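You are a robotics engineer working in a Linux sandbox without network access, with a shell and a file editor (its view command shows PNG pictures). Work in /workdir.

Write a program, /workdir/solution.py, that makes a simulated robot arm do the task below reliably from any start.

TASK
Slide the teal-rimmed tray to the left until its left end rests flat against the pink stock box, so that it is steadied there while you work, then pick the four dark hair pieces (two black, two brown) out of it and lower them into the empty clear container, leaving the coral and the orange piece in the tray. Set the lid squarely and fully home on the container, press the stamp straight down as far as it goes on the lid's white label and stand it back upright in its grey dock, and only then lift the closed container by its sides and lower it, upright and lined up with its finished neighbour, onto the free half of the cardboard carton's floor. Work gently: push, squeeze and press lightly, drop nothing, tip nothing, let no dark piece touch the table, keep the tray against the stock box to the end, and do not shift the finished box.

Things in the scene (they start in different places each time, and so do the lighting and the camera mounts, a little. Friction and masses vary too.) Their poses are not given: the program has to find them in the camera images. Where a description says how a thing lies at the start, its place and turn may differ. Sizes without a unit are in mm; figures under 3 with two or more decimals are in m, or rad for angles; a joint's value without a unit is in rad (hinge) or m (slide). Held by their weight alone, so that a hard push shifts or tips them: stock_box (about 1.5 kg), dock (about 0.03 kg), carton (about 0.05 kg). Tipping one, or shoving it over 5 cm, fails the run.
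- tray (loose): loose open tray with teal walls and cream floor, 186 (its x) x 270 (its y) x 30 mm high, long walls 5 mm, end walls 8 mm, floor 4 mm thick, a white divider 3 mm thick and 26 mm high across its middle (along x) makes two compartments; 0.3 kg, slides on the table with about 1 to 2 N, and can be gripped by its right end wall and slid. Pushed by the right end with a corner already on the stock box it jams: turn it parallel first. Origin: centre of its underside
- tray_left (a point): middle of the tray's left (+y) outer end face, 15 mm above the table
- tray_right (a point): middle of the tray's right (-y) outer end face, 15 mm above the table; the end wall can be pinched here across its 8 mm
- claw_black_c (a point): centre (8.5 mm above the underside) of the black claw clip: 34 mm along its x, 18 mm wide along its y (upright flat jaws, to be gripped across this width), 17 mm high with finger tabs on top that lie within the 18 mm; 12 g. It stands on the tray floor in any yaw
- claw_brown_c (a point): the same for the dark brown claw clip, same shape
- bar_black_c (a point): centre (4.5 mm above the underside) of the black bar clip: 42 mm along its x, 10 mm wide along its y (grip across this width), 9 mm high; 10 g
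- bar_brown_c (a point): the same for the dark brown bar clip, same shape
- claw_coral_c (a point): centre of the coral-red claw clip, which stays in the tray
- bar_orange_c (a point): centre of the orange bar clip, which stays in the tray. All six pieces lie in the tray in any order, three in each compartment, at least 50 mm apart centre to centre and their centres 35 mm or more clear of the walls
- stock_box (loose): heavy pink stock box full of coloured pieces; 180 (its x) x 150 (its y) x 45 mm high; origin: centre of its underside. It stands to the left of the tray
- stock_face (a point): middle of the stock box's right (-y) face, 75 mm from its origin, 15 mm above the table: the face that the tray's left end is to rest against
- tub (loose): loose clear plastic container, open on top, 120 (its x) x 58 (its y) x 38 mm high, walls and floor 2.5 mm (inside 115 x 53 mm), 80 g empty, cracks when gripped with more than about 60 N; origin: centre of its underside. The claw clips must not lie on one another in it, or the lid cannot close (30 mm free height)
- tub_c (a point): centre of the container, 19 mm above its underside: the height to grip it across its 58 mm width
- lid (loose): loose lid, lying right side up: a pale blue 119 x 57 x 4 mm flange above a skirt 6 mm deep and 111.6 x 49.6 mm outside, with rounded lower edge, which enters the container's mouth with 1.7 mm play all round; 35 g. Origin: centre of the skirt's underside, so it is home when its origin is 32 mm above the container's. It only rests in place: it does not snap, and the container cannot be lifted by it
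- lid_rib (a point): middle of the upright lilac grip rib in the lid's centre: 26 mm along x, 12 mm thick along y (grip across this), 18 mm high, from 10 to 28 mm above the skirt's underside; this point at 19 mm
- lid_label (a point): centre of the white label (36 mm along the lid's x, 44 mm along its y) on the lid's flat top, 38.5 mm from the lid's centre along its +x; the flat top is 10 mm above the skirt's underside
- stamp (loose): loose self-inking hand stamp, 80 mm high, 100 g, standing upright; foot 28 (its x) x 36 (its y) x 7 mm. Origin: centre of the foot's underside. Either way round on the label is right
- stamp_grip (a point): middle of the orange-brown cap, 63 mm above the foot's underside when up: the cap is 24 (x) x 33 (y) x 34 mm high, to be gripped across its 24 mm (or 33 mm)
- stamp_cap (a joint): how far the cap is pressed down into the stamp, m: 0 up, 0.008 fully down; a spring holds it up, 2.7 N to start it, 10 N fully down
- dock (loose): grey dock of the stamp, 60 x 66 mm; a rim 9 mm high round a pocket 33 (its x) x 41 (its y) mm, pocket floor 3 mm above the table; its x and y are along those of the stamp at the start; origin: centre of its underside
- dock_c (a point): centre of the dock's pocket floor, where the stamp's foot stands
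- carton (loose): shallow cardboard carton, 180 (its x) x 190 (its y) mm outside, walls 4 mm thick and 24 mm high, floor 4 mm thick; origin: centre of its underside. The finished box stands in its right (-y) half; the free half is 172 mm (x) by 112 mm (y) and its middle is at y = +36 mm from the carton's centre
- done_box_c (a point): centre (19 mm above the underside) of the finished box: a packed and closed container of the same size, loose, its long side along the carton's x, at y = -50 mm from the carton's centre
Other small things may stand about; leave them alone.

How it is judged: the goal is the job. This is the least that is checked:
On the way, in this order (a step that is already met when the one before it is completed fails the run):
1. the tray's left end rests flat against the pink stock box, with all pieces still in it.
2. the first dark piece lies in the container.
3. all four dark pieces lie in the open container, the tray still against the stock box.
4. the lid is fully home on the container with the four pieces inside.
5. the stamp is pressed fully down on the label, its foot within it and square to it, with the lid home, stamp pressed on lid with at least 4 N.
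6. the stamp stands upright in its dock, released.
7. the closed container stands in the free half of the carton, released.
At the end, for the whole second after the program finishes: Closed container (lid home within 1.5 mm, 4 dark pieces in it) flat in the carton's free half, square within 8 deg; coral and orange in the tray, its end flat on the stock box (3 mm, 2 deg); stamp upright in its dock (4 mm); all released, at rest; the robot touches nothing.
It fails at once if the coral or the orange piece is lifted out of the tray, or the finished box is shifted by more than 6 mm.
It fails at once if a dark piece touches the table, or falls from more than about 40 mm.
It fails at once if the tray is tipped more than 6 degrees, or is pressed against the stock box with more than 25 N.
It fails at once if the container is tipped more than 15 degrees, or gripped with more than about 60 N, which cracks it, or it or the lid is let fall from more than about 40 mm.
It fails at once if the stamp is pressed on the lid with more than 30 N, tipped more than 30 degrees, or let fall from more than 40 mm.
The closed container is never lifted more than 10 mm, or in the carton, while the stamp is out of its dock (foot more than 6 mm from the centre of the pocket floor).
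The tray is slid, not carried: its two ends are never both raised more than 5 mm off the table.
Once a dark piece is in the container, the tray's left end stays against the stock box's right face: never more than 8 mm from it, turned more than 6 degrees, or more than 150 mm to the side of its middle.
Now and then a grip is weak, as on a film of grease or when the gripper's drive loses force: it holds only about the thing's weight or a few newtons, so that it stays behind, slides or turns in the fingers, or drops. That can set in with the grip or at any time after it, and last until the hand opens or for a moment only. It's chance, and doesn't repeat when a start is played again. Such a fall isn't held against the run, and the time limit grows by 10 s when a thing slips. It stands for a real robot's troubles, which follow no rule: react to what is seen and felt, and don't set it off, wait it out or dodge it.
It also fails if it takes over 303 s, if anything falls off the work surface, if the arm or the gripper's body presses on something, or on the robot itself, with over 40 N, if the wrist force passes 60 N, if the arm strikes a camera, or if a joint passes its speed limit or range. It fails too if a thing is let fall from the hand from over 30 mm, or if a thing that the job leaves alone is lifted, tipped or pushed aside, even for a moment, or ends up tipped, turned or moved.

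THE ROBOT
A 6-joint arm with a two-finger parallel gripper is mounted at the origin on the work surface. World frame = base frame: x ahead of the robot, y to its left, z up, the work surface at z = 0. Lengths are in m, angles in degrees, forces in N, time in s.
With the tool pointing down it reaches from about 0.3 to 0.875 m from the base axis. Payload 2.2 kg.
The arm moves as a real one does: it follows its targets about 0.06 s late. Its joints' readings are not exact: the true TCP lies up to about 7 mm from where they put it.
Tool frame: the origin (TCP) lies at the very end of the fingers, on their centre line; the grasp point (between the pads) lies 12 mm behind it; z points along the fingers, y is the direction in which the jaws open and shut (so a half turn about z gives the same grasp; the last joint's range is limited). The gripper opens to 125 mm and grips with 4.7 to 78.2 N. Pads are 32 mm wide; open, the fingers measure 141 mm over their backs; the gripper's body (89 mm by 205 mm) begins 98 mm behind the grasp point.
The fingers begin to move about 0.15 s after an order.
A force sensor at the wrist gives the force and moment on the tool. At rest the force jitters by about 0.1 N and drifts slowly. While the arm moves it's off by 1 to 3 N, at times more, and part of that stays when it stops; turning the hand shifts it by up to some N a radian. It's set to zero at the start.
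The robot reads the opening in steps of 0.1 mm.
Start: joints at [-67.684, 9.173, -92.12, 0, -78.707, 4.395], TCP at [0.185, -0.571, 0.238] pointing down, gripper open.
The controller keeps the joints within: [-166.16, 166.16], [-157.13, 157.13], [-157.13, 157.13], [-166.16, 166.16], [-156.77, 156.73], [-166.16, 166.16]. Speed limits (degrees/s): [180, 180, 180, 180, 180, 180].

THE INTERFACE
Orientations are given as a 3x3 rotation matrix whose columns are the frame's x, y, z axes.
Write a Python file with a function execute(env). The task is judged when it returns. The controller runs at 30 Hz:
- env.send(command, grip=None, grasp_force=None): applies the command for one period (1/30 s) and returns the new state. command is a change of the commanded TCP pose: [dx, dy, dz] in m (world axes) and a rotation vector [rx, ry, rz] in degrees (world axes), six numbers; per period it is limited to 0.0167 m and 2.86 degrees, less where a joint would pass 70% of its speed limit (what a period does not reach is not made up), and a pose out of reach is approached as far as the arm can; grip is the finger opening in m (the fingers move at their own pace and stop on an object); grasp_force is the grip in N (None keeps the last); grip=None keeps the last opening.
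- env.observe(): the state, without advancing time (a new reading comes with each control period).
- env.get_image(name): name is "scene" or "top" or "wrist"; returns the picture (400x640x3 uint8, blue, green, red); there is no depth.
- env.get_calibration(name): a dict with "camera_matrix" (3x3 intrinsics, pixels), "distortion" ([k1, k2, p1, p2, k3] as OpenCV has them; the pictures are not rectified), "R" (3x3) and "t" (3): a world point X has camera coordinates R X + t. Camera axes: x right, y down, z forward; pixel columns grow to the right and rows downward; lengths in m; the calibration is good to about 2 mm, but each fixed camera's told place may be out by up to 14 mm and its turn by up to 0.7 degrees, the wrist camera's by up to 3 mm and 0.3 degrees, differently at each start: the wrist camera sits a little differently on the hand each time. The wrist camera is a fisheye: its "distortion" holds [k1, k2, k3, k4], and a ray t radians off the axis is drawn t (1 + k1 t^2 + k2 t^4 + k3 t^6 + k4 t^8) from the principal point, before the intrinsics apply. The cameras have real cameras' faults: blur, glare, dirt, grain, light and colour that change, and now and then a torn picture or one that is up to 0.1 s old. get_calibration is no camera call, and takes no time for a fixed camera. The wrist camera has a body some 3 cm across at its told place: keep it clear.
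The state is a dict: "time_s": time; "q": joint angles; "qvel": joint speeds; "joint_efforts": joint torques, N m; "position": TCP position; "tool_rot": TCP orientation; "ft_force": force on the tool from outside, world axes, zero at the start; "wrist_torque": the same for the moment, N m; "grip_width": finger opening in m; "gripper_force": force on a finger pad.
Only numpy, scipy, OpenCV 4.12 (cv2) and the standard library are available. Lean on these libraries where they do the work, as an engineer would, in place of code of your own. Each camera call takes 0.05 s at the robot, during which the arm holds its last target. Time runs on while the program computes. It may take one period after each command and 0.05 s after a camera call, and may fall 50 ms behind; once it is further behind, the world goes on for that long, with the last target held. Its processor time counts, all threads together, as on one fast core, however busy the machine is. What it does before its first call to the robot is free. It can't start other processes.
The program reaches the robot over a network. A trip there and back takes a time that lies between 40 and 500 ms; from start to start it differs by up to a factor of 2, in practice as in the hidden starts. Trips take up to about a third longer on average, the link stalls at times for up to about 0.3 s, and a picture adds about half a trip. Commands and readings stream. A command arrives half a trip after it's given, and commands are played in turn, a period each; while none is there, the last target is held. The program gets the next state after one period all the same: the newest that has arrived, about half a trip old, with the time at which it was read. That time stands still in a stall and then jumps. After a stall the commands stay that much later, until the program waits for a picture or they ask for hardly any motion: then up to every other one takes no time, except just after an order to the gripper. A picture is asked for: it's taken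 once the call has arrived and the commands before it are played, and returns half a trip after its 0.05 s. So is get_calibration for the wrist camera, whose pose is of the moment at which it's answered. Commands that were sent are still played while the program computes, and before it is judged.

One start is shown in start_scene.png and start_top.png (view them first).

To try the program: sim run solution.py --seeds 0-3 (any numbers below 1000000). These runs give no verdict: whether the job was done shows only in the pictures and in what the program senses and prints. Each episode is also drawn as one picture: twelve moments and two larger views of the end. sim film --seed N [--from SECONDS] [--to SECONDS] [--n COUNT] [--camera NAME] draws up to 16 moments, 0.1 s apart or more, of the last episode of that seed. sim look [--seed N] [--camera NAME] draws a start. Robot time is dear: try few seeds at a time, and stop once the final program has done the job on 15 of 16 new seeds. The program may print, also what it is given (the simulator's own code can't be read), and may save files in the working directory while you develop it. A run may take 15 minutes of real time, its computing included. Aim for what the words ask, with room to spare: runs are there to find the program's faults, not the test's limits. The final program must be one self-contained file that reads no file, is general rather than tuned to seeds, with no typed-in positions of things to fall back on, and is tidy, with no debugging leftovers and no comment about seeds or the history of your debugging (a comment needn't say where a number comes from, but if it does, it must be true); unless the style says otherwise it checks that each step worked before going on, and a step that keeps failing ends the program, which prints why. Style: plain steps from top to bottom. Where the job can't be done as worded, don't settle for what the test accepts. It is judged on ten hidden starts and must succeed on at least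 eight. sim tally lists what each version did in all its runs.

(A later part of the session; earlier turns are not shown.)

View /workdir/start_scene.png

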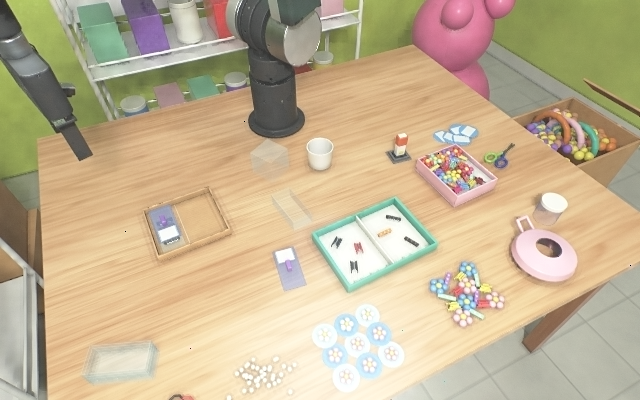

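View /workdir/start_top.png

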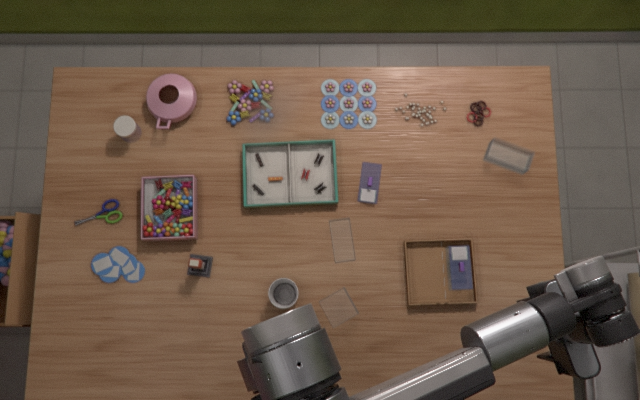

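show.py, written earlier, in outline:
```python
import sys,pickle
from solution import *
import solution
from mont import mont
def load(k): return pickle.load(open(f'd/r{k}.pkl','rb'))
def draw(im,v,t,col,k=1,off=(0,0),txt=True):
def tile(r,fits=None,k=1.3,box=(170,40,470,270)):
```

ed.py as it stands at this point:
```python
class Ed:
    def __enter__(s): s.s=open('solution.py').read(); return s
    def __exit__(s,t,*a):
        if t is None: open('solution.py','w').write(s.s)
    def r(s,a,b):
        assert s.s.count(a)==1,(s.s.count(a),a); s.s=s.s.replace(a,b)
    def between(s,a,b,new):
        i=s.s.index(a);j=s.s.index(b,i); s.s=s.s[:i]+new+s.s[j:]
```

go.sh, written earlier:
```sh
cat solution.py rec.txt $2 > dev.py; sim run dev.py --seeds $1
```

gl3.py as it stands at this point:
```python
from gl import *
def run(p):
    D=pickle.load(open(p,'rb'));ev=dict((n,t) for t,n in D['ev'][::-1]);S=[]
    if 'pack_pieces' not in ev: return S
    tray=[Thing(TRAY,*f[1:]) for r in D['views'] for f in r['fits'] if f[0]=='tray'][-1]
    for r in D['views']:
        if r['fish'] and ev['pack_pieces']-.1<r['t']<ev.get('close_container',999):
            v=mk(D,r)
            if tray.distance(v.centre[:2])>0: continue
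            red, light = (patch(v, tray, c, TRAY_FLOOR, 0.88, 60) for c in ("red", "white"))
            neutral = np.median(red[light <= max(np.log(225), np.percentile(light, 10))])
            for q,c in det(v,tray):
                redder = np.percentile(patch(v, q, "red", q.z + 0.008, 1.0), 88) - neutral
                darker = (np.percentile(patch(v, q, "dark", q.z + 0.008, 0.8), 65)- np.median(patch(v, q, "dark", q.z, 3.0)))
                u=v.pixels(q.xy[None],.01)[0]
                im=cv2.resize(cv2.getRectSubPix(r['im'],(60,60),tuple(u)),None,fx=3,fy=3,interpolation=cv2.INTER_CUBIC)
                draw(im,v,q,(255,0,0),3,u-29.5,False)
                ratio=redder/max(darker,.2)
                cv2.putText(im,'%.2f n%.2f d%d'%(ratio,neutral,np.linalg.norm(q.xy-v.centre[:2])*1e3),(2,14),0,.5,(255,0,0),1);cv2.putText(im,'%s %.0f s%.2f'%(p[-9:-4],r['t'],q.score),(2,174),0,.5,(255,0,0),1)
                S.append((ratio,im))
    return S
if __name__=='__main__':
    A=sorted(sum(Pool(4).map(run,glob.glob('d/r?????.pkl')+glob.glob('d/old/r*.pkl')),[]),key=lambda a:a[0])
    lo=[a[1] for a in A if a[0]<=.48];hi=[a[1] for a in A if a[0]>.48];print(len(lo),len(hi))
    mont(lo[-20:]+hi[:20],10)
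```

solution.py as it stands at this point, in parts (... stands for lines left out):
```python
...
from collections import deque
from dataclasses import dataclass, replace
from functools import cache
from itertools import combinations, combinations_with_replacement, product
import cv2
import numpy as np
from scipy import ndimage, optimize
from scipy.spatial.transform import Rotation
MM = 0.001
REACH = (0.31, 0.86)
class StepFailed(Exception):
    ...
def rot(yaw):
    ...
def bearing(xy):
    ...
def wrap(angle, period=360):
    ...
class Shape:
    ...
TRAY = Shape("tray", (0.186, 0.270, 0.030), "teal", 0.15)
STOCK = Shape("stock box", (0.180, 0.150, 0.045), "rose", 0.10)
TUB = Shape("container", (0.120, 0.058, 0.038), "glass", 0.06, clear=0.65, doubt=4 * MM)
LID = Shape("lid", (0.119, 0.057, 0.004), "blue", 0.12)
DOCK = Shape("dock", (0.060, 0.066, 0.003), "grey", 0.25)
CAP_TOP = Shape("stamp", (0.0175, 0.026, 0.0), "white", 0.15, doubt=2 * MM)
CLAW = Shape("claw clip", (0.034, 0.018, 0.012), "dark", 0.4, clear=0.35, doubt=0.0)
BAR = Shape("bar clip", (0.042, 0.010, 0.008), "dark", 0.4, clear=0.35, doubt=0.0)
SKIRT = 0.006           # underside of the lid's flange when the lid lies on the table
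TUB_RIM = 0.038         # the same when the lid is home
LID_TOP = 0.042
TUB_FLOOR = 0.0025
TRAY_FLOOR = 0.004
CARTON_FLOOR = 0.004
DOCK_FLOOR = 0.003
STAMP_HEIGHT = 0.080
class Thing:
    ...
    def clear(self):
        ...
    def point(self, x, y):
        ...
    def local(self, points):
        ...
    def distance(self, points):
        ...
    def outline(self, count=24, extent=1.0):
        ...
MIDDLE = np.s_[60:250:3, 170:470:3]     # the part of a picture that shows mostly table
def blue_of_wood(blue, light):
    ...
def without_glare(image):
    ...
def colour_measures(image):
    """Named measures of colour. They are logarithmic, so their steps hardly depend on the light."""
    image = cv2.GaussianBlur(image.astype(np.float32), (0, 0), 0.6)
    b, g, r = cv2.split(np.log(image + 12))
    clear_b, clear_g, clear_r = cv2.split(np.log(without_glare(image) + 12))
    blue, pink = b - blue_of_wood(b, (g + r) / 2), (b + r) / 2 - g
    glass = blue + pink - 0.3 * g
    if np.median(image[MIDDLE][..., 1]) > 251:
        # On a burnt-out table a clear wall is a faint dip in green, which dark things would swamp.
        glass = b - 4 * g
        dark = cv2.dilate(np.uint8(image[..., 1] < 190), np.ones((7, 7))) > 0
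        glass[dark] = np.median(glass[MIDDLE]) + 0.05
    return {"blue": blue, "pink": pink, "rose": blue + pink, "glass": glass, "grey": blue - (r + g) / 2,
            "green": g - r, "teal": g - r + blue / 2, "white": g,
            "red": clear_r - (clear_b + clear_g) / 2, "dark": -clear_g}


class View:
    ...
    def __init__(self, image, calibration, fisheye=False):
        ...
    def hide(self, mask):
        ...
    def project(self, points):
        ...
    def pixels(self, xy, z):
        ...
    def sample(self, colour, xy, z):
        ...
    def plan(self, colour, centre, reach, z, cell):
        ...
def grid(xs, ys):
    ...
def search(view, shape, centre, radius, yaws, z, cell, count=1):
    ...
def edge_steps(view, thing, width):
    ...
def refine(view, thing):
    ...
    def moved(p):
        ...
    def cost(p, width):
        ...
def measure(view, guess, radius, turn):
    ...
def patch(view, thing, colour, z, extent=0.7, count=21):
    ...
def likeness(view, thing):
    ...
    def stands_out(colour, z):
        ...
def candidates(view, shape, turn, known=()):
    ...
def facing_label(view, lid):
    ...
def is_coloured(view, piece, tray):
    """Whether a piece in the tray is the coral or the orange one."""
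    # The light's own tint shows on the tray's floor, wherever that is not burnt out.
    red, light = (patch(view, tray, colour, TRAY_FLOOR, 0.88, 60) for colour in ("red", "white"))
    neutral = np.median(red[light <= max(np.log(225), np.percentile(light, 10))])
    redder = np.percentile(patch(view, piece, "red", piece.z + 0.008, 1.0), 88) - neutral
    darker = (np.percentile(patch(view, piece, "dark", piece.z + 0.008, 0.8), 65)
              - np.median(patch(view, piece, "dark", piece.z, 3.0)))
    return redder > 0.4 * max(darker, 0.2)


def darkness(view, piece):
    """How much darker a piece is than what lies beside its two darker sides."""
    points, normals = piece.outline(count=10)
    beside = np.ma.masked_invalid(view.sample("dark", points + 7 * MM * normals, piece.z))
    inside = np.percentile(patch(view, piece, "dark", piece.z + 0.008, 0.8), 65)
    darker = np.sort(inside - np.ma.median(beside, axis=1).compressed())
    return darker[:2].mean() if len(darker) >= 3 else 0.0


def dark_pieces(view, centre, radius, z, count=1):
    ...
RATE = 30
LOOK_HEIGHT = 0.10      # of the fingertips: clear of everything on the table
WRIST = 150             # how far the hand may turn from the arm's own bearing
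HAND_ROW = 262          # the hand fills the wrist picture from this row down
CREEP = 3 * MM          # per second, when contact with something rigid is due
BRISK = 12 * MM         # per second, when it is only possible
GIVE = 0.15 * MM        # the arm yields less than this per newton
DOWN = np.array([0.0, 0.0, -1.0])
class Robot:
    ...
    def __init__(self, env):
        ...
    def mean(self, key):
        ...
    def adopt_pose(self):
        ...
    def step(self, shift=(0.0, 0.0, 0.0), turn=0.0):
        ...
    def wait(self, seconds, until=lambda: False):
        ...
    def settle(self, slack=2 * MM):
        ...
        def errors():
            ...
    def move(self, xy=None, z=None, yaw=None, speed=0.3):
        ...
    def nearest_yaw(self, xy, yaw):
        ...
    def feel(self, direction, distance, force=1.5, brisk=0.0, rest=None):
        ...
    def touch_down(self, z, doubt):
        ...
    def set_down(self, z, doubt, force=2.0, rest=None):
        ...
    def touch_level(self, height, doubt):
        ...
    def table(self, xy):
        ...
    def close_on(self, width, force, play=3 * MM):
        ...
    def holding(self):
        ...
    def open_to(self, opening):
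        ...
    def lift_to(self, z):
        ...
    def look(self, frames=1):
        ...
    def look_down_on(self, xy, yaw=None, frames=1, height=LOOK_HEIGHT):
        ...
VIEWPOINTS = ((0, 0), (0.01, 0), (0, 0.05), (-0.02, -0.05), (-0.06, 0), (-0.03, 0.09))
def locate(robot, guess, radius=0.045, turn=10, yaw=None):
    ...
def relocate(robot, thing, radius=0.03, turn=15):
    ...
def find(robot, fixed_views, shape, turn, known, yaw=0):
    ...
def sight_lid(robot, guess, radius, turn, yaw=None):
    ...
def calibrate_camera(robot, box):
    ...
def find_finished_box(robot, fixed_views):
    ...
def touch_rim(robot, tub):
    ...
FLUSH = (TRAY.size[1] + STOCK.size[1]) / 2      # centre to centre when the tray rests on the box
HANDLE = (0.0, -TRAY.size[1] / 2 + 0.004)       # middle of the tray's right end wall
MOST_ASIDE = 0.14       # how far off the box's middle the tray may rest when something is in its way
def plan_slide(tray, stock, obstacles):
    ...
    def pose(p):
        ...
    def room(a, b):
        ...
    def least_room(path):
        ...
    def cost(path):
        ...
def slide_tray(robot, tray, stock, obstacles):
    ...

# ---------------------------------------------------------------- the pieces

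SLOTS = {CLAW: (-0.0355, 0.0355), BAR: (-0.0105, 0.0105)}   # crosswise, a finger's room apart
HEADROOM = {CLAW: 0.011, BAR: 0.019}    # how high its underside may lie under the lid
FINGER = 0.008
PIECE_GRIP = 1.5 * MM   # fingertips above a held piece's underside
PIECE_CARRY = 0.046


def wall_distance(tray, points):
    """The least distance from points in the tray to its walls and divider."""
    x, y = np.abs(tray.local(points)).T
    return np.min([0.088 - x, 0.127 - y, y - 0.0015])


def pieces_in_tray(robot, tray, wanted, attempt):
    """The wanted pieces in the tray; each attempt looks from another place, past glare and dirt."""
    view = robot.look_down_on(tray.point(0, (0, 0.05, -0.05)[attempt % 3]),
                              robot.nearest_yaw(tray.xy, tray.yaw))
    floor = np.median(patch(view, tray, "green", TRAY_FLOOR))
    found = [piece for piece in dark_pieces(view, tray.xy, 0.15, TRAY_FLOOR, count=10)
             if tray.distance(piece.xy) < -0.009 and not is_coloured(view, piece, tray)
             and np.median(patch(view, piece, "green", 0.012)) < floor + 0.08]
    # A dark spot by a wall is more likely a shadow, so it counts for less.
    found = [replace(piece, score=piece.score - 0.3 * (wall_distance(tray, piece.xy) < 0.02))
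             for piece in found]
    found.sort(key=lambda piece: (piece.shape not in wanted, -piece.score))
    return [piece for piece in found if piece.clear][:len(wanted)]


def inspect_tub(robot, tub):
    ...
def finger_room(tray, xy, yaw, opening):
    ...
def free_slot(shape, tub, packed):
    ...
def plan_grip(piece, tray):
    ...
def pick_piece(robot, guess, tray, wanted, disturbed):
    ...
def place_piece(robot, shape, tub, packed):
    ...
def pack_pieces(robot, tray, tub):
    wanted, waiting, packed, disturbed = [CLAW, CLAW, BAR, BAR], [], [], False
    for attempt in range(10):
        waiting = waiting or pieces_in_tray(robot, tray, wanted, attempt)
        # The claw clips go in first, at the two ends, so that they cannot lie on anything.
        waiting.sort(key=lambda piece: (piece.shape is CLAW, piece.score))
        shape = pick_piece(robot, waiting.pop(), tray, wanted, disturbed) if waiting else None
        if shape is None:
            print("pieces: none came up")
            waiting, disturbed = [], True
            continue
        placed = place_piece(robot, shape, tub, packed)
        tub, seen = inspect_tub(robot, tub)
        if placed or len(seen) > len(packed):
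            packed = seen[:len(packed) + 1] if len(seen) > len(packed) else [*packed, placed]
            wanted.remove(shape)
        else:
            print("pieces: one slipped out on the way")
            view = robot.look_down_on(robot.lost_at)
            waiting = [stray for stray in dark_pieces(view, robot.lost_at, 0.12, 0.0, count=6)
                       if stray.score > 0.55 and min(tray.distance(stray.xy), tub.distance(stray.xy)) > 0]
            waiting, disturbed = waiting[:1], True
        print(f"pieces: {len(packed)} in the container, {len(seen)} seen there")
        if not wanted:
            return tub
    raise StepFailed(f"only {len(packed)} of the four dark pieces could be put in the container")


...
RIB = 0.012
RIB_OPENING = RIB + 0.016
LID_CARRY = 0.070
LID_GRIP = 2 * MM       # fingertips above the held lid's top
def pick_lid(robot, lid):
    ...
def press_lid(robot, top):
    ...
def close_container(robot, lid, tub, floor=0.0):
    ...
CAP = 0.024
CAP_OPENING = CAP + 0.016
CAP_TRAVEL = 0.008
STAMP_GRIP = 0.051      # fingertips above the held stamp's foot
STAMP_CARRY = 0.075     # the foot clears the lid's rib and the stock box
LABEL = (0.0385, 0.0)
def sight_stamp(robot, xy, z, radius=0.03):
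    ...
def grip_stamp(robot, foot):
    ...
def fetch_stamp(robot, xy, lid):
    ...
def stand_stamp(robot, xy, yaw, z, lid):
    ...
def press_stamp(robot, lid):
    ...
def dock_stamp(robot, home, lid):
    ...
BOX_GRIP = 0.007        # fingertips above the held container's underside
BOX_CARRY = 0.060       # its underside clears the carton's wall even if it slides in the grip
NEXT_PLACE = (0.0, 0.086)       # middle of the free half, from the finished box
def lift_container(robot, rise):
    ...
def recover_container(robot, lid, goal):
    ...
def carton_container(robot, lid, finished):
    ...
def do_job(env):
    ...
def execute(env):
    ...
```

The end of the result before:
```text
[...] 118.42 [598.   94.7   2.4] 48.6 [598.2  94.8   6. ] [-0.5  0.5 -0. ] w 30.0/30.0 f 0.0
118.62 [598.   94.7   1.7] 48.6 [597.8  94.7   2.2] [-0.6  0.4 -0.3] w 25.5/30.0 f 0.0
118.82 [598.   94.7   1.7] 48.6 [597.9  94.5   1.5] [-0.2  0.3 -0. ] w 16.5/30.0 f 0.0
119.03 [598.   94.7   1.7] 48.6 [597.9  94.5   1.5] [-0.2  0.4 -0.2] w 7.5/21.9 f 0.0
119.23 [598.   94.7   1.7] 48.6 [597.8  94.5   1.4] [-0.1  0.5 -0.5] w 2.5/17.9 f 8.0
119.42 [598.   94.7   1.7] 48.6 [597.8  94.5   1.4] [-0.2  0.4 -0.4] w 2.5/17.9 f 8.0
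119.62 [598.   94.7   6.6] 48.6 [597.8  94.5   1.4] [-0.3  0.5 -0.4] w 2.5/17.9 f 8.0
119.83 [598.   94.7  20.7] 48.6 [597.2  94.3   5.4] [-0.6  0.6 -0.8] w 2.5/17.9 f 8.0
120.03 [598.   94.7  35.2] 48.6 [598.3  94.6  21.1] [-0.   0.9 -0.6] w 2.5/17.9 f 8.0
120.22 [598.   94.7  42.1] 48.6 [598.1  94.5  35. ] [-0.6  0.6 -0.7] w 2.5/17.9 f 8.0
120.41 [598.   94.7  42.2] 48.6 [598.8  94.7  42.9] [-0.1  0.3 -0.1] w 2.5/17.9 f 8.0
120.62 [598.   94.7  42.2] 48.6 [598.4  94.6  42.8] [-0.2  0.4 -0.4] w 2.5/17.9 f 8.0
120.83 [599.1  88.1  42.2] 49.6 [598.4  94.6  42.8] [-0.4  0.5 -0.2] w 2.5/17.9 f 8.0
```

```bash
cd /workdir && python3 -m pyflakes solution.py; sim run solution.py --seeds 400-407 > o400; grep -v 'pieces: \([1-4]\) in the container, \1 seen\|printed' o400 | sed 's/peaks (.*): //'
```

```text
seed 400: ran (217.1 s, 4.21 s of it while the program computed)
  {'wrist_N': 13.58, 'joint_speed': 0.5}
    tray: -0.3 mm from the stock box, turned -0.1 degrees
    lid: its top is 0.0 mm above home
    stamp: pressed 8.1 mm with 13.6 N
    stamp: stands 0.7 mm from where it stood
    container: 0.5 mm and -0.1 degrees from its place
    Done.
seed 401: ran (140.57 s, 9.72 s of it while the program computed)
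  {'wrist_N': 14.23, 'joint_speed': 0.56}
    tray: -1.6 mm from the stock box, turned 0.1 degrees
    pieces: none came up
    pieces: none came up
    pieces: none came up
    pieces: none came up
    pieces: none came up
    pieces: none came up
    pieces: none came up
    Stopped: only 3 of the four dark pieces could be put in the container.
seed 402: ran (219.87 s, 4.61 s of it while the program computed)
  {'wrist_N': 13.22, 'joint_speed': 0.58}
    tray: -1.8 mm from the stock box, turned -0.1 degrees
    lid: its top is 0.0 mm above home
    stamp: pressed 8.1 mm with 13.8 N
    stamp: stands 0.6 mm from where it stood
    container: 0.8 mm and -0.0 degrees from its place
    Done.
seed 403: ran (213.48 s, 3.65 s of it while the program computed)
  {'wrist_N': 16.65, 'joint_speed': 0.52}
    tray: -2.9 mm from the stock box, turned 0.0 degrees
    lid: its top is -0.0 mm above home
    stamp: pressed 8.1 mm with 17.7 N
    stamp: stands 0.9 mm from where it stood
    container: 0.5 mm and 0.0 degrees from its place
    Done.
seed 404: ran (227.22 s, 4.28 s of it while the program computed)
  {'wrist_N': 14.77, 'joint_speed': 0.56}
    tray: -1.7 mm from the stock box, turned -0.3 degrees
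    lid: its top is -0.0 mm above home
    stamp: pressed 8.1 mm with 15.8 N
    stamp: stands 0.3 mm from where it stood
    container: 0.2 mm and 0.1 degrees from its place
    Done.
seed 405: ran (206.76 s, 4.53 s of it while the program computed)
  {'wrist_N': 13.32, 'joint_speed': 0.55}
    tray: -1.9 mm from the stock box, turned -0.2 degrees
    lid: its top is -0.0 mm above home
    stamp: pressed 8.1 mm with 13.8 N
    stamp: stands 0.5 mm from where it stood
    container: 0.7 mm and 0.2 degrees from its place
    Done.
seed 406: ran (205.67 s, 5.67 s of it while the program computed)
  {'wrist_N': 15.43, 'joint_speed': 0.54}
    tray: -2.4 mm from the stock box, turned 0.2 degrees
    pieces: none came up
    pieces: 4 in the container, 3 seen there
    lid: its top is -0.0 mm above home
    stamp: pressed 8.1 mm with 16.6 N
    stamp: stands 0.6 mm from where it stood
    container: 0.9 mm and 0.3 degrees from its place
    Done.
seed 407: ran (200.02 s, 4.1 s of it while the program computed)
  {'wrist_N': 16.21, 'joint_speed': 0.58}
    tray: -2.8 mm from the stock box, turned 0.1 degrees
    lid: its top is -0.1 mm above home
    stamp: pressed 8.1 mm with 17.5 N
    stamp: stands 0.4 mm from where it stood
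    container: 0.7 mm and -0.2 degrees from its place
    Done.
seed 400 drawn, picture: /workdir/pics/film_69_400.png
seed 401 drawn, picture: /workdir/pics/film_69_401.png
seed 402 drawn, picture: /workdir/pics/film_69_402.png
seed 403 drawn, picture: /workdir/pics/film_69_403.png
seed 404 drawn, picture: /workdir/pics/film_69_404.png
seed 405 drawn, picture: /workdir/pics/film_69_405.png
seed 406 drawn, picture: /workdir/pics/film_69_406.png
seed 407 drawn, picture: /workdir/pics/film_69_407.png
8 run
```

```bash
cd /workdir && cp solution.py v_400.py; cat > i3.txt <<'E'

def close_container(*a,**k): raise StepFailed("dev: cut short")
E
sh go.sh 401,406 i3.txt
```

View /workdir/pics/film_69_401.png

```text
seed 401: ran (127.58 s, 8.88 s of it while the program computed)
  peaks (forces smoothed over 0.04 s; joint_speed as a share of its limit): {'wrist_N': 10.97, 'joint_speed': 0.57}
  printed:
      48.0 tray: -1.7 mm from the stock box, turned 0.1 degrees
      69.8 pieces: 1 in the container, 1 seen there
      89.5 pieces: 2 in the container, 2 seen there
     109.7 pieces: 3 in the container, 3 seen there
     112.4 pieces: none came up
     114.5 pieces: none came up
     116.7 pieces: none came up
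     118.8 pieces: none came up
     120.8 pieces: none came up
     123.1 pieces: none came up
     125.2 pieces: none came up
     125.2 Stopped: only 3 of the four dark pieces could be put in the container.
    KEY 98129 cam [  64.8  -19.7 -201.6] touch [[441.5, -130.8, -3.4], [557.4, 206.0, -3.7], [593.1, 257.6, -3.9]]
seed 406: ran (137.32 s, 5.67 s of it while the program computed)
  peaks (forces smoothed over 0.04 s; joint_speed as a share of its limit): {'wrist_N': 11.75, 'joint_speed': 0.54}
  printed:
      48.2 tray: -2.6 mm from the stock box, turned 0.1 degrees
      67.9 pieces: 1 in the container, 1 seen there
      84.4 pieces: 2 in the container, 2 seen there
     104.7 pieces: 3 in the container, 3 seen there
     107.6 pieces: none came up
     131.3 pieces: 4 in the container, 3 seen there
     135.3 Stopped: dev: cut short.
    KEY 21966 cam [  65.8  -22.4 -205.1] touch [[435.4, -125.6, -3.3], [511.4, 72.9, -3.4], [595.9, 245.9, -3.9]]
seed 401 drawn, picture: /workdir/pics/film_71_401.png
seed 406 drawn, picture: /workdir/pics/film_71_406.png
2 run
```

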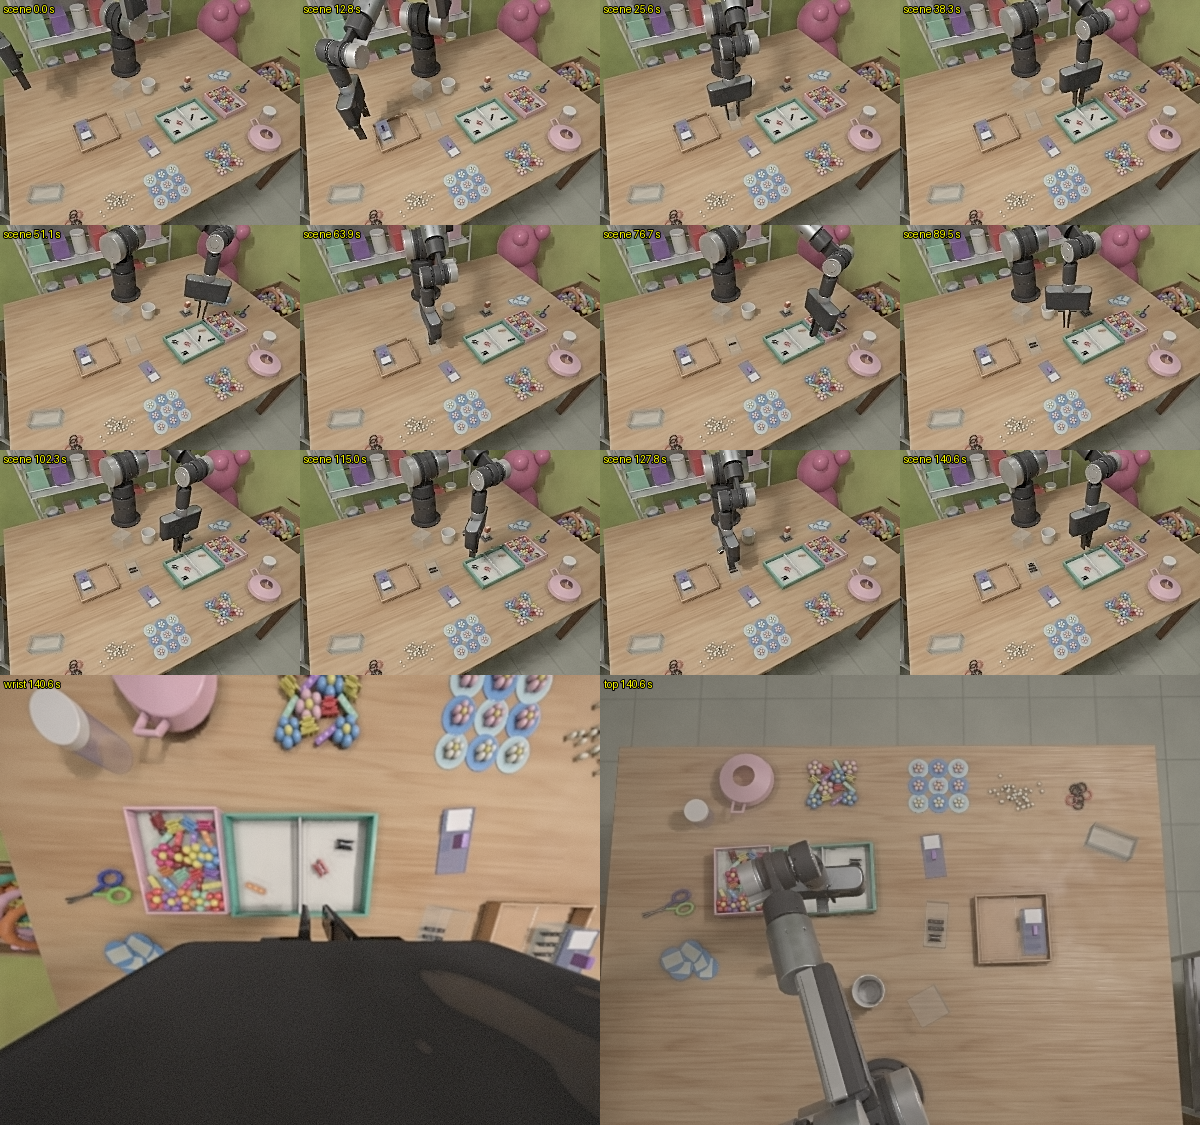

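```bash
cd /workdir && cat > why.py <<'E'
from show import *
I=[]
for k,ts in (('98129',(49,112.4,114.5,116.7)),('21966',(49.3,107.6,109.7,131.3))):
  D=load(k)
  tray=[Thing(TRAY,*f[1:]) for r in D['views'] for f in r['fits'] if f[0]=='tray'][-1]
  for t in ts:
        r=min(D['views'],key=lambda r:abs(r['t']-t))
        v=mk(D,r); floor=np.median(patch(v,tray,'green',TRAY_FLOOR)); print(k,round(r['t'],1));I.append(tile(r,None,1.5))
        for p in dark_pieces(v,tray.xy,.15,TRAY_FLOOR,10):
            if tray.distance(p.xy)>-.009: continue
            red, light = (patch(v, tray, c, TRAY_FLOOR, 0.88, 60) for c in ("red", "white"))
            neutral = np.median(red[light <= max(np.log(225), np.percentile(light, 10))])
            redder = np.percentile(patch(v, p, "red", p.z + 0.008, 1.0), 88) - neutral
            darker = (np.percentile(patch(v, p, "dark", p.z + 0.008, 0.8), 65)- np.median(patch(v, p, "dark", p.z, 3.0)))
            print('  ',p.shape.name,tray.local(p.xy)*1e3,'sc %.2f col %d neutral %.2f redder %.2f darker %.2f green %.3f'%(p.score,is_coloured(v,p,tray),neutral,redder,darker,np.median(patch(v,p,'green',.012))-floor))
mont(I,4)
E
python3 why.py
```

View /workdir/m.png

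```text
98129 49.0
   bar clip [ 1.9 39.6] sc 0.94 col 0 neutral 0.13 redder 0.36 darker 1.05 green -0.301
   claw clip [ 42.1 -81.3] sc 0.81 col 1 neutral 0.13 redder 0.56 darker 1.29 green -0.297
   bar clip [39.9 89.9] sc 0.77 col 0 neutral 0.13 redder 0.26 darker 0.82 green -0.197
   claw clip [ -0.4 -39. ] sc 0.75 col 1 neutral 0.13 redder 0.82 darker 0.97 green -0.604
   claw clip [-38.5 -83.4] sc 0.65 col 1 neutral 0.13 redder 0.50 darker 1.06 green -0.187
   claw clip [  81.5 -113.1] sc 0.56 col 0 neutral 0.13 redder 0.00 darker 0.72 green 0.100
   claw clip [ -73.  -121.7] sc 0.51 col 0 neutral 0.13 redder -0.02 darker 0.64 green 0.216
   bar clip [-39.3  88.9] sc 0.50 col 1 neutral 0.13 redder 0.65 darker 0.30 green -0.333
   claw clip [81.5 19. ] sc 0.46 col 0 neutral 0.13 redder 0.05 darker 0.53 green 0.021
98129 112.4
   claw clip [ 42.1 -80.8] sc 0.82 col 1 neutral 0.14 redder 0.52 darker 1.25 green -0.289
   claw clip [ -0.  -38.5] sc 0.76 col 1 neutral 0.14 redder 0.76 darker 0.88 green -0.571
   bar clip [  74.4 -118.9] sc 0.56 col 0 neutral 0.14 redder 0.00 darker 0.64 green 0.187
   claw clip [ -73.  -121.7] sc 0.51 col 0 neutral 0.14 redder 0.04 darker 0.52 green 0.141
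   claw clip [73.4 10.9] sc 0.51 col 0 neutral 0.14 redder 0.09 darker 0.48 green -0.031
   bar clip [-39.2  89.4] sc 0.48 col 1 neutral 0.14 redder 0.63 darker 0.27 green -0.312
98129 114.5
   claw clip [ 42.7 -77.8] sc 0.75 col 1 neutral 0.14 redder 0.45 darker 1.05 green -0.184
   claw clip [  0.3 -35.7] sc 0.70 col 1 neutral 0.14 redder 0.79 darker 0.89 green -0.473
   claw clip [73.8 10.2] sc 0.52 col 0 neutral 0.14 redder 0.09 darker 0.44 green -0.035
   bar clip [-38.9  90.4] sc 0.49 col 1 neutral 0.14 redder 0.65 darker 0.30 green -0.329
   claw clip [  74.  -122.3] sc 0.47 col 0 neutral 0.14 redder -0.03 darker 0.58 green 0.333
   bar clip [ -71.5 -121.1] sc 0.46 col 0 neutral 0.14 redder 0.04 darker 0.59 green 0.203
98129 116.7
   claw clip [ 41.7 -82.8] sc 0.82 col 1 neutral 0.14 redder 0.52 darker 1.29 green -0.271
   claw clip [ -0.9 -41.1] sc 0.71 col 1 neutral 0.14 redder 0.76 darker 0.85 green -0.591
   claw clip [  81.1 -112.3] sc 0.55 col 0 neutral 0.14 redder -0.04 darker 0.58 green 0.075
   claw clip [81.2 21.7] sc 0.46 col 0 neutral 0.14 redder 0.03 darker 0.44 green 0.024
   bar clip [-39.1  88.8] sc 0.44 col 1 neutral 0.14 redder 0.65 darker 0.28 green -0.330
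21966 49.2
   bar clip [  1.1 -44.1] sc 0.90 col 0 neutral 0.16 redder 0.05 darker 1.08 green -0.034
   claw clip [-40.2 -85. ] sc 0.74 col 0 neutral 0.16 redder 0.08 darker 1.14 green -0.044
   bar clip [44.1 85.2] sc 0.73 col 0 neutral 0.16 redder 0.08 darker 0.88 green -0.088
   bar clip [  82.3 -112.4] sc 0.59 col 0 neutral 0.16 redder 0.01 darker 0.84 green 0.077
   claw clip [-2.8 37.8] sc 0.51 col 1 neutral 0.16 redder 0.32 darker 0.42 green -0.172
   claw clip [ 82.4 112.6] sc 0.51 col 0 neutral 0.16 redder 0.00 darker 0.54 green 0.110
   claw clip [ 39.9 -84.1] sc 0.49 col 1 neutral 0.16 redder 0.56 darker 0.48 green -0.295
   claw clip [ 79.5 -48.4] sc 0.39 col 0 neutral 0.16 redder 0.02 darker 0.62 green 0.012
21966 107.6
   claw clip [  82.4 -114. ] sc 0.57 col 0 neutral 0.16 redder -0.01 darker 0.69 green 0.120
   claw clip [ 82.1 112.6] sc 0.53 col 0 neutral 0.16 redder 0.01 darker 0.57 green 0.103
   claw clip [-2.7 37.8] sc 0.50 col 1 neutral 0.16 redder 0.32 darker 0.42 green -0.181
   bar clip [ 39.  -88.6] sc 0.45 col 1 neutral 0.16 redder 0.54 darker 0.28 green -0.341
   claw clip [ 79.3 -48. ] sc 0.37 col 0 neutral 0.16 redder 0.01 darker 0.57 green 0.014
21966 109.5
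   claw clip [-1.5 39.4] sc 0.79 col 1 neutral 0.17 redder 0.71 darker 0.96 green -0.565
   bar clip [  83.3 -114. ] sc 0.53 col 0 neutral 0.17 redder -0.02 darker 0.73 green 0.095
   claw clip [ 82.6 111.9] sc 0.50 col 0 neutral 0.17 redder 0.01 darker 0.51 green 0.050
   bar clip [ 40.3 -87.4] sc 0.49 col 1 neutral 0.17 redder 0.54 darker 0.25 green -0.342
   claw clip [-42.9  86. ] sc 0.45 col 0 neutral 0.17 redder 0.01 darker 0.38 green -0.014
   bar clip [79.6 24.8] sc 0.44 col 0 neutral 0.17 redder 0.01 darker 0.39 green 0.019
   bar clip [83.5 68.8] sc 0.42 col 0 neutral 0.17 redder -0.00 darker 0.49 green 0.063
   bar clip [ 79.8 -26.3] sc 0.38 col 0 neutral 0.17 redder 0.01 darker 0.33 green 0.013
21966 131.3
   claw clip [ -44.8 -122.8] sc 0.50 col 0 neutral 0.04 redder 0.34 darker 5.27 green 0.000
```

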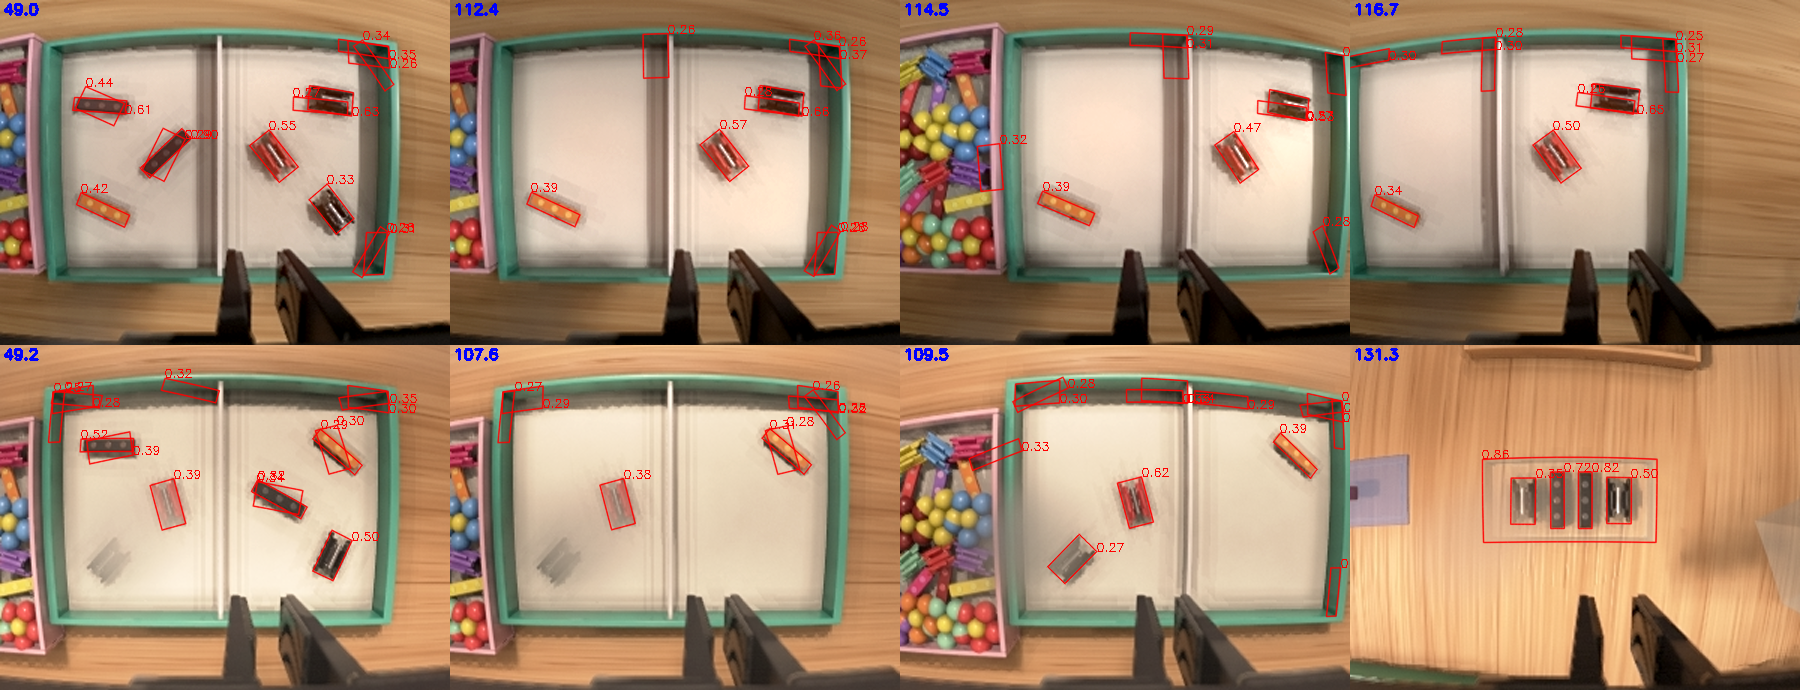

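```bash
cd /workdir && python3 - <<'E'
s=open('gl3.py').read()
s=s.replace("ratio=redder/max(darker,.2)","""g=np.exp(np.median(patch(v,q,'dark',q.z,3.0))-patch(v,q,'dark',q.z+.008,1.0))
                ratio=np.percentile(g*np.expm1(patch(v,q,'red',q.z+.008,1.0)-neutral),88)/max(1-np.percentile(g,25),.15)""")
open('gl3.py','w').write(s)
E
python3 gl3.py
```

View /workdir/m.png

```text
495 277
```

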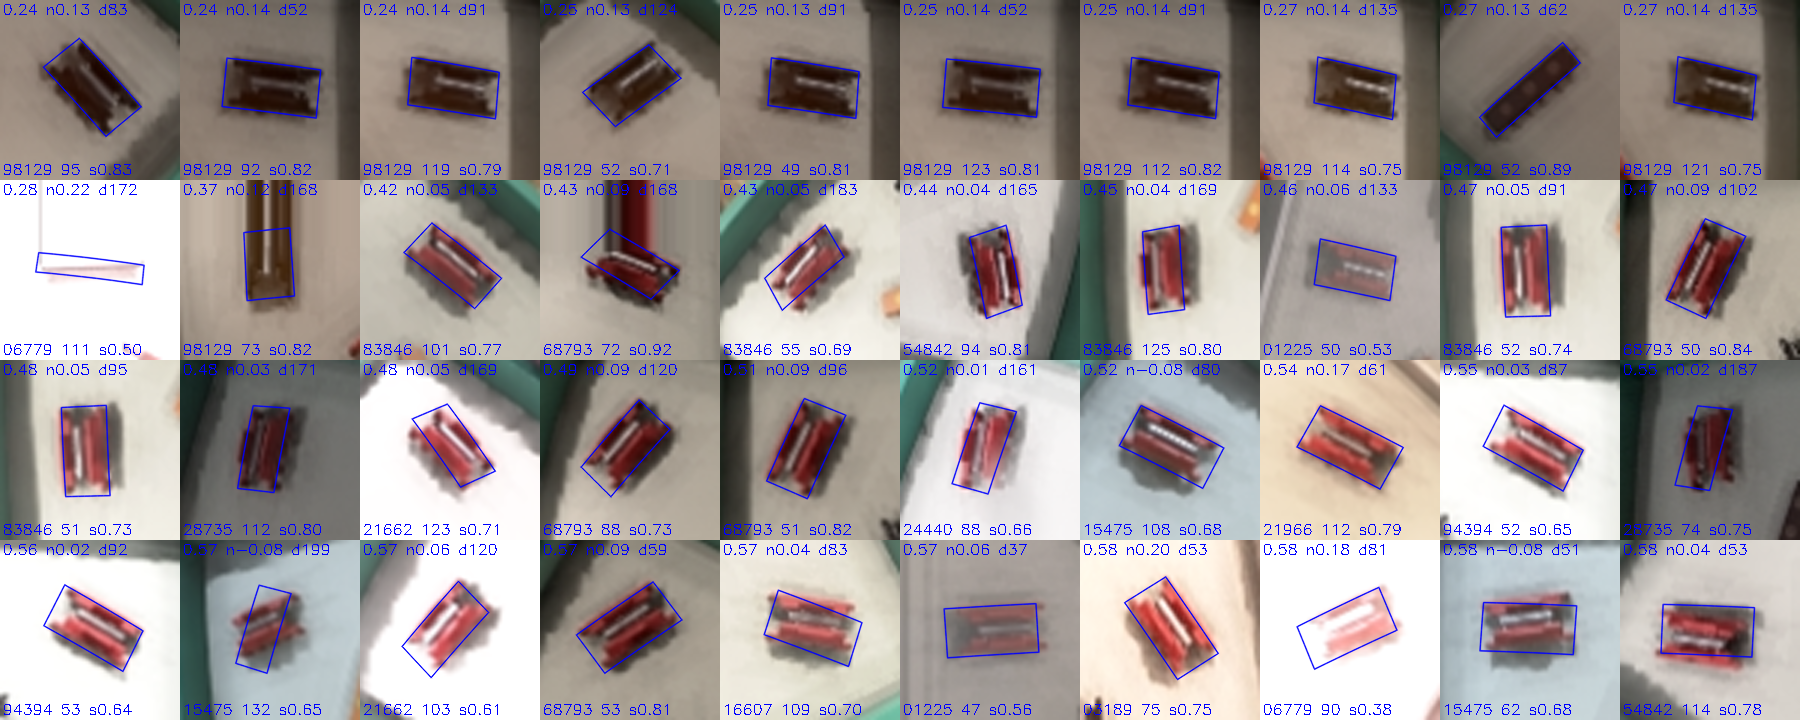

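```bash
cd /workdir && python3 - <<'E'
from ed import Ed
with Ed() as e:
    e.r('''"green": g - r, "teal": g - r + blue / 2, "white": g,
            "red": clear_r - (clear_b + clear_g) / 2, "dark": -clear_g}''','''"green": g - r, "teal": g - r + blue / 2, "red": r - (b + g) / 2, "white": g,
            "coral": clear_r - clear_g, "dark": -clear_g}''')
    e.r("clear_b, clear_g, clear_r =","_, clear_g, clear_r =")
s=open('gl3.py').read()
s=s.replace('"red"','"coral"').replace("'red'","'coral'").replace("<=.48","<=.32").replace(">.48",">.32")
open('gl3.py','w').write(s)
E
python3 gl3.py
```

View /workdir/m.png

```text
486 286
```

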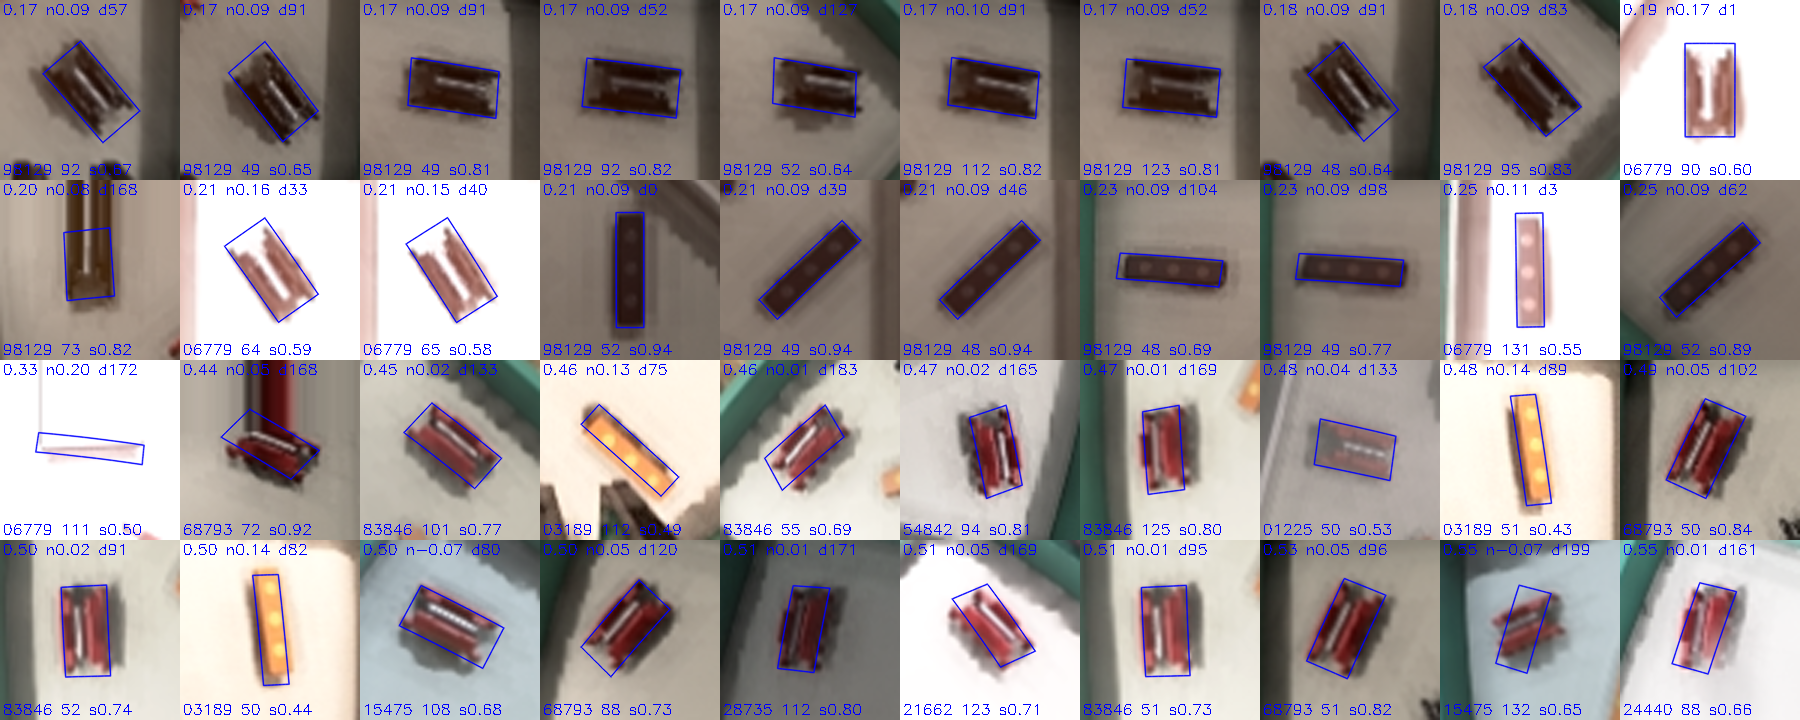

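```bash
cd /workdir && python3 - <<'E'
from ed import Ed
with Ed() as e:
    e.r('''"red": r - (b + g) / 2, "white": g,
            "coral": clear_r - clear_g, "dark": -clear_g}''','''"white": g,
            "red": clear_r - (clear_b + clear_g) / 2, "coral": clear_r - clear_g, "dark": -clear_g}''')
    e.r("_, clear_g, clear_r =","clear_b, clear_g, clear_r =")
    e.between("    # The light's own tint shows","def darkness",'''    top = piece.z + 0.008
    brightness = np.exp(np.median(patch(view, piece, "dark", piece.z, 3.0))
                        - patch(view, piece, "dark", top, 1.0))
    contrast = max(1 - np.percentile(brightness, 25), 0.15)

    def excess(colour):
        # The light's own tint shows on the tray's floor, wherever that is not burnt out.
        tint, light = (patch(view, tray, name, TRAY_FLOOR, 0.88, 60) for name in (colour, "white"))
        neutral = np.median(tint[light <= max(np.log(225), np.percentile(light, 10))])
        return np.percentile(brightness * np.expm1(patch(view, piece, colour, top, 1.0) - neutral), 88)

    return excess("coral") > 0.32 * contrast or excess("red") > 0.5 * contrast


''')
    # a scan that finds nothing has disturbed nothing
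    e.between("        # The claw clips go in first","        if shape is None:",'''        if not waiting:
            print("pieces: none seen from here")
            continue
        # The claw clips go in first, at the two ends, so that they cannot lie on anything.
        waiting.sort(key=lambda piece: (piece.shape is CLAW, piece.score))
        shape = pick_piece(robot, waiting.pop(), tray, wanted, disturbed)
''')
    e.r("    for attempt in range(10):","    for attempt in range(12):")
    e.r('''    view = robot.look_down_on(tray.point(0, (0, 0.05, -0.05)[attempt % 3]),
                              robot.nearest_yaw(tray.xy, tray.yaw))''','''    eye = tray.point(*TRAY_VIEWPOINTS[attempt % len(TRAY_VIEWPOINTS)])
    view = robot.look_down_on(eye, robot.nearest_yaw(tray.xy, tray.yaw))''')
    e.r("PIECE_CARRY = 0.046\n","PIECE_CARRY = 0.046\nTRAY_VIEWPOINTS = ((0, 0), (0, 0.05), (0, -0.05), (-0.03, 0.07), (-0.03, -0.07))\n")
s=open('gl3.py').read()
s=s.replace("S.append((ratio,im))","S.append((ratio,im))\n                if c!=(ratio>.32): print(p,r['t'],ratio,c)")
open('gl3.py','w').write(s)
E
python3 gl3.py; python3 -m pyflakes solution.py; sed -n '/^def pack_pieces/,/^# ---/p' solution.py; sim run solution.py --seeds 500-507 > o500; grep -v 'pieces: \([1-4]\) in the container, \1 seen\|printed' o500 | sed 's/peaks (.*): //'
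```

```text
486 286
def pack_pieces(robot, tray, tub):
    wanted, waiting, packed, disturbed = [CLAW, CLAW, BAR, BAR], [], [], False
    for attempt in range(12):
        waiting = waiting or pieces_in_tray(robot, tray, wanted, attempt)
        if not waiting:
            print("pieces: none seen from here")
            continue
        # The claw clips go in first, at the two ends, so that they cannot lie on anything.
        waiting.sort(key=lambda piece: (piece.shape is CLAW, piece.score))
        shape = pick_piece(robot, waiting.pop(), tray, wanted, disturbed)
        if shape is None:
            print("pieces: none came up")
            waiting, disturbed = [], True
            continue
        placed = place_piece(robot, shape, tub, packed)
        tub, seen = inspect_tub(robot, tub)
        if placed or len(seen) > len(packed):
            packed = seen[:len(packed) + 1] if len(seen) > len(packed) else [*packed, placed]
            wanted.remove(shape)
        else:
            print("pieces: one slipped out on the way")
            view = robot.look_down_on(robot.lost_at)
            waiting = [stray for stray in dark_pieces(view, robot.lost_at, 0.12, 0.0, count=6)
                       if stray.score > 0.55 and min(tray.distance(stray.xy), tub.distance(stray.xy)) > 0]
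            waiting, disturbed = waiting[:1], True
        print(f"pieces: {len(packed)} in the container, {len(seen)} seen there")
        if not wanted:
            return tub
    raise StepFailed(f"only {len(packed)} of the four dark pieces could be put in the container")


# ---------------------------------------------------------------- the lid
seed 500: ran (218.85 s, 4.17 s of it while the program computed)
  {'wrist_N': 16.38, 'joint_speed': 0.58}
    tray: -1.8 mm from the stock box, turned -0.2 degrees
    lid: not home, looking for it again
    lid: its top is -0.0 mm above home
    stamp: pressed 8.1 mm with 17.9 N
    stamp: stands 0.3 mm from where it stood
    container: 2.4 mm and -0.2 degrees from its place
    Done.
seed 501: ran (216.34 s, 3.56 s of it while the program computed)
  {'wrist_N': 13.14, 'joint_speed': 0.5}
    tray: -1.8 mm from the stock box, turned -0.1 degrees
    lid: its top is -0.0 mm above home
    stamp: pressed 8.1 mm with 13.7 N
    stamp: stands 0.6 mm from where it stood
    container: 0.4 mm and 0.1 degrees from its place
    Done.
seed 502: ran (210.49 s, 3.94 s of it while the program computed)
  {'wrist_N': 14.31, 'joint_speed': 0.56}
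    tray: -2.2 mm from the stock box, turned -0.0 degrees
    lid: its top is -0.0 mm above home
    stamp: pressed 8.1 mm with 14.2 N
    stamp: stands 0.4 mm from where it stood
    container: 0.9 mm and 0.2 degrees from its place
    Done.
seed 503: ran (215.35 s, 4.08 s of it while the program computed)
  {'wrist_N': 14.87, 'joint_speed': 0.56}
    tray: -2.2 mm from the stock box, turned -0.0 degrees
    lid: its top is -0.0 mm above home
    stamp: pressed 8.1 mm with 14.0 N
    stamp: stands 0.4 mm from where it stood
    container: 0.5 mm and -0.1 degrees from its place
    Done.
seed 504: ran (216.14 s, 4.26 s of it while the program computed)
  {'wrist_N': 13.57, 'joint_speed': 0.49}
    tray: -2.7 mm from the stock box, turned 0.0 degrees
    lid: its top is -0.0 mm above home
    stamp: pressed 8.1 mm with 14.2 N
    stamp: stands 0.7 mm from where it stood
    container: 0.8 mm and 0.1 degrees from its place
    Done.
seed 505: ran (205.03 s, 3.78 s of it while the program computed)
  {'wrist_N': 14.76, 'joint_speed': 0.5}
    tray: -2.8 mm from the stock box, turned -0.1 degrees
    lid: its top is -0.0 mm above home
    stamp: pressed 8.1 mm with 14.5 N
    stamp: stands 0.3 mm from where it stood
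    container: 0.3 mm and -0.2 degrees from its place
    Done.
seed 506: ran (72.58 s, 1.87 s of it while the program computed)
  {'wrist_N': 3.64, 'joint_speed': 0.5}
    Stopped: the container was not found.
seed 507: ran (216.75 s, 4.28 s of it while the program computed)
  {'wrist_N': 13.47, 'joint_speed': 0.6}
    tray: -3.1 mm from the stock box, turned -0.1 degrees
    lid: its top is -0.0 mm above home
    stamp: pressed 8.1 mm with 14.1 N
    stamp: stands 0.8 mm from where it stood
    container: 1.2 mm and 0.1 degrees from its place
    Done.
seed 500 drawn, picture: /workdir/pics/film_79_500.png
seed 501 drawn, picture: /workdir/pics/film_79_501.png
seed 502 drawn, picture: /workdir/pics/film_79_502.png
seed 503 drawn, picture: /workdir/pics/film_79_503.png
seed 504 drawn, picture: /workdir/pics/film_79_504.png
seed 505 drawn, picture: /workdir/pics/film_79_505.png
seed 506 drawn, picture: /workdir/pics/film_79_506.png
seed 507 drawn, picture: /workdir/pics/film_79_507.png
8 run
```

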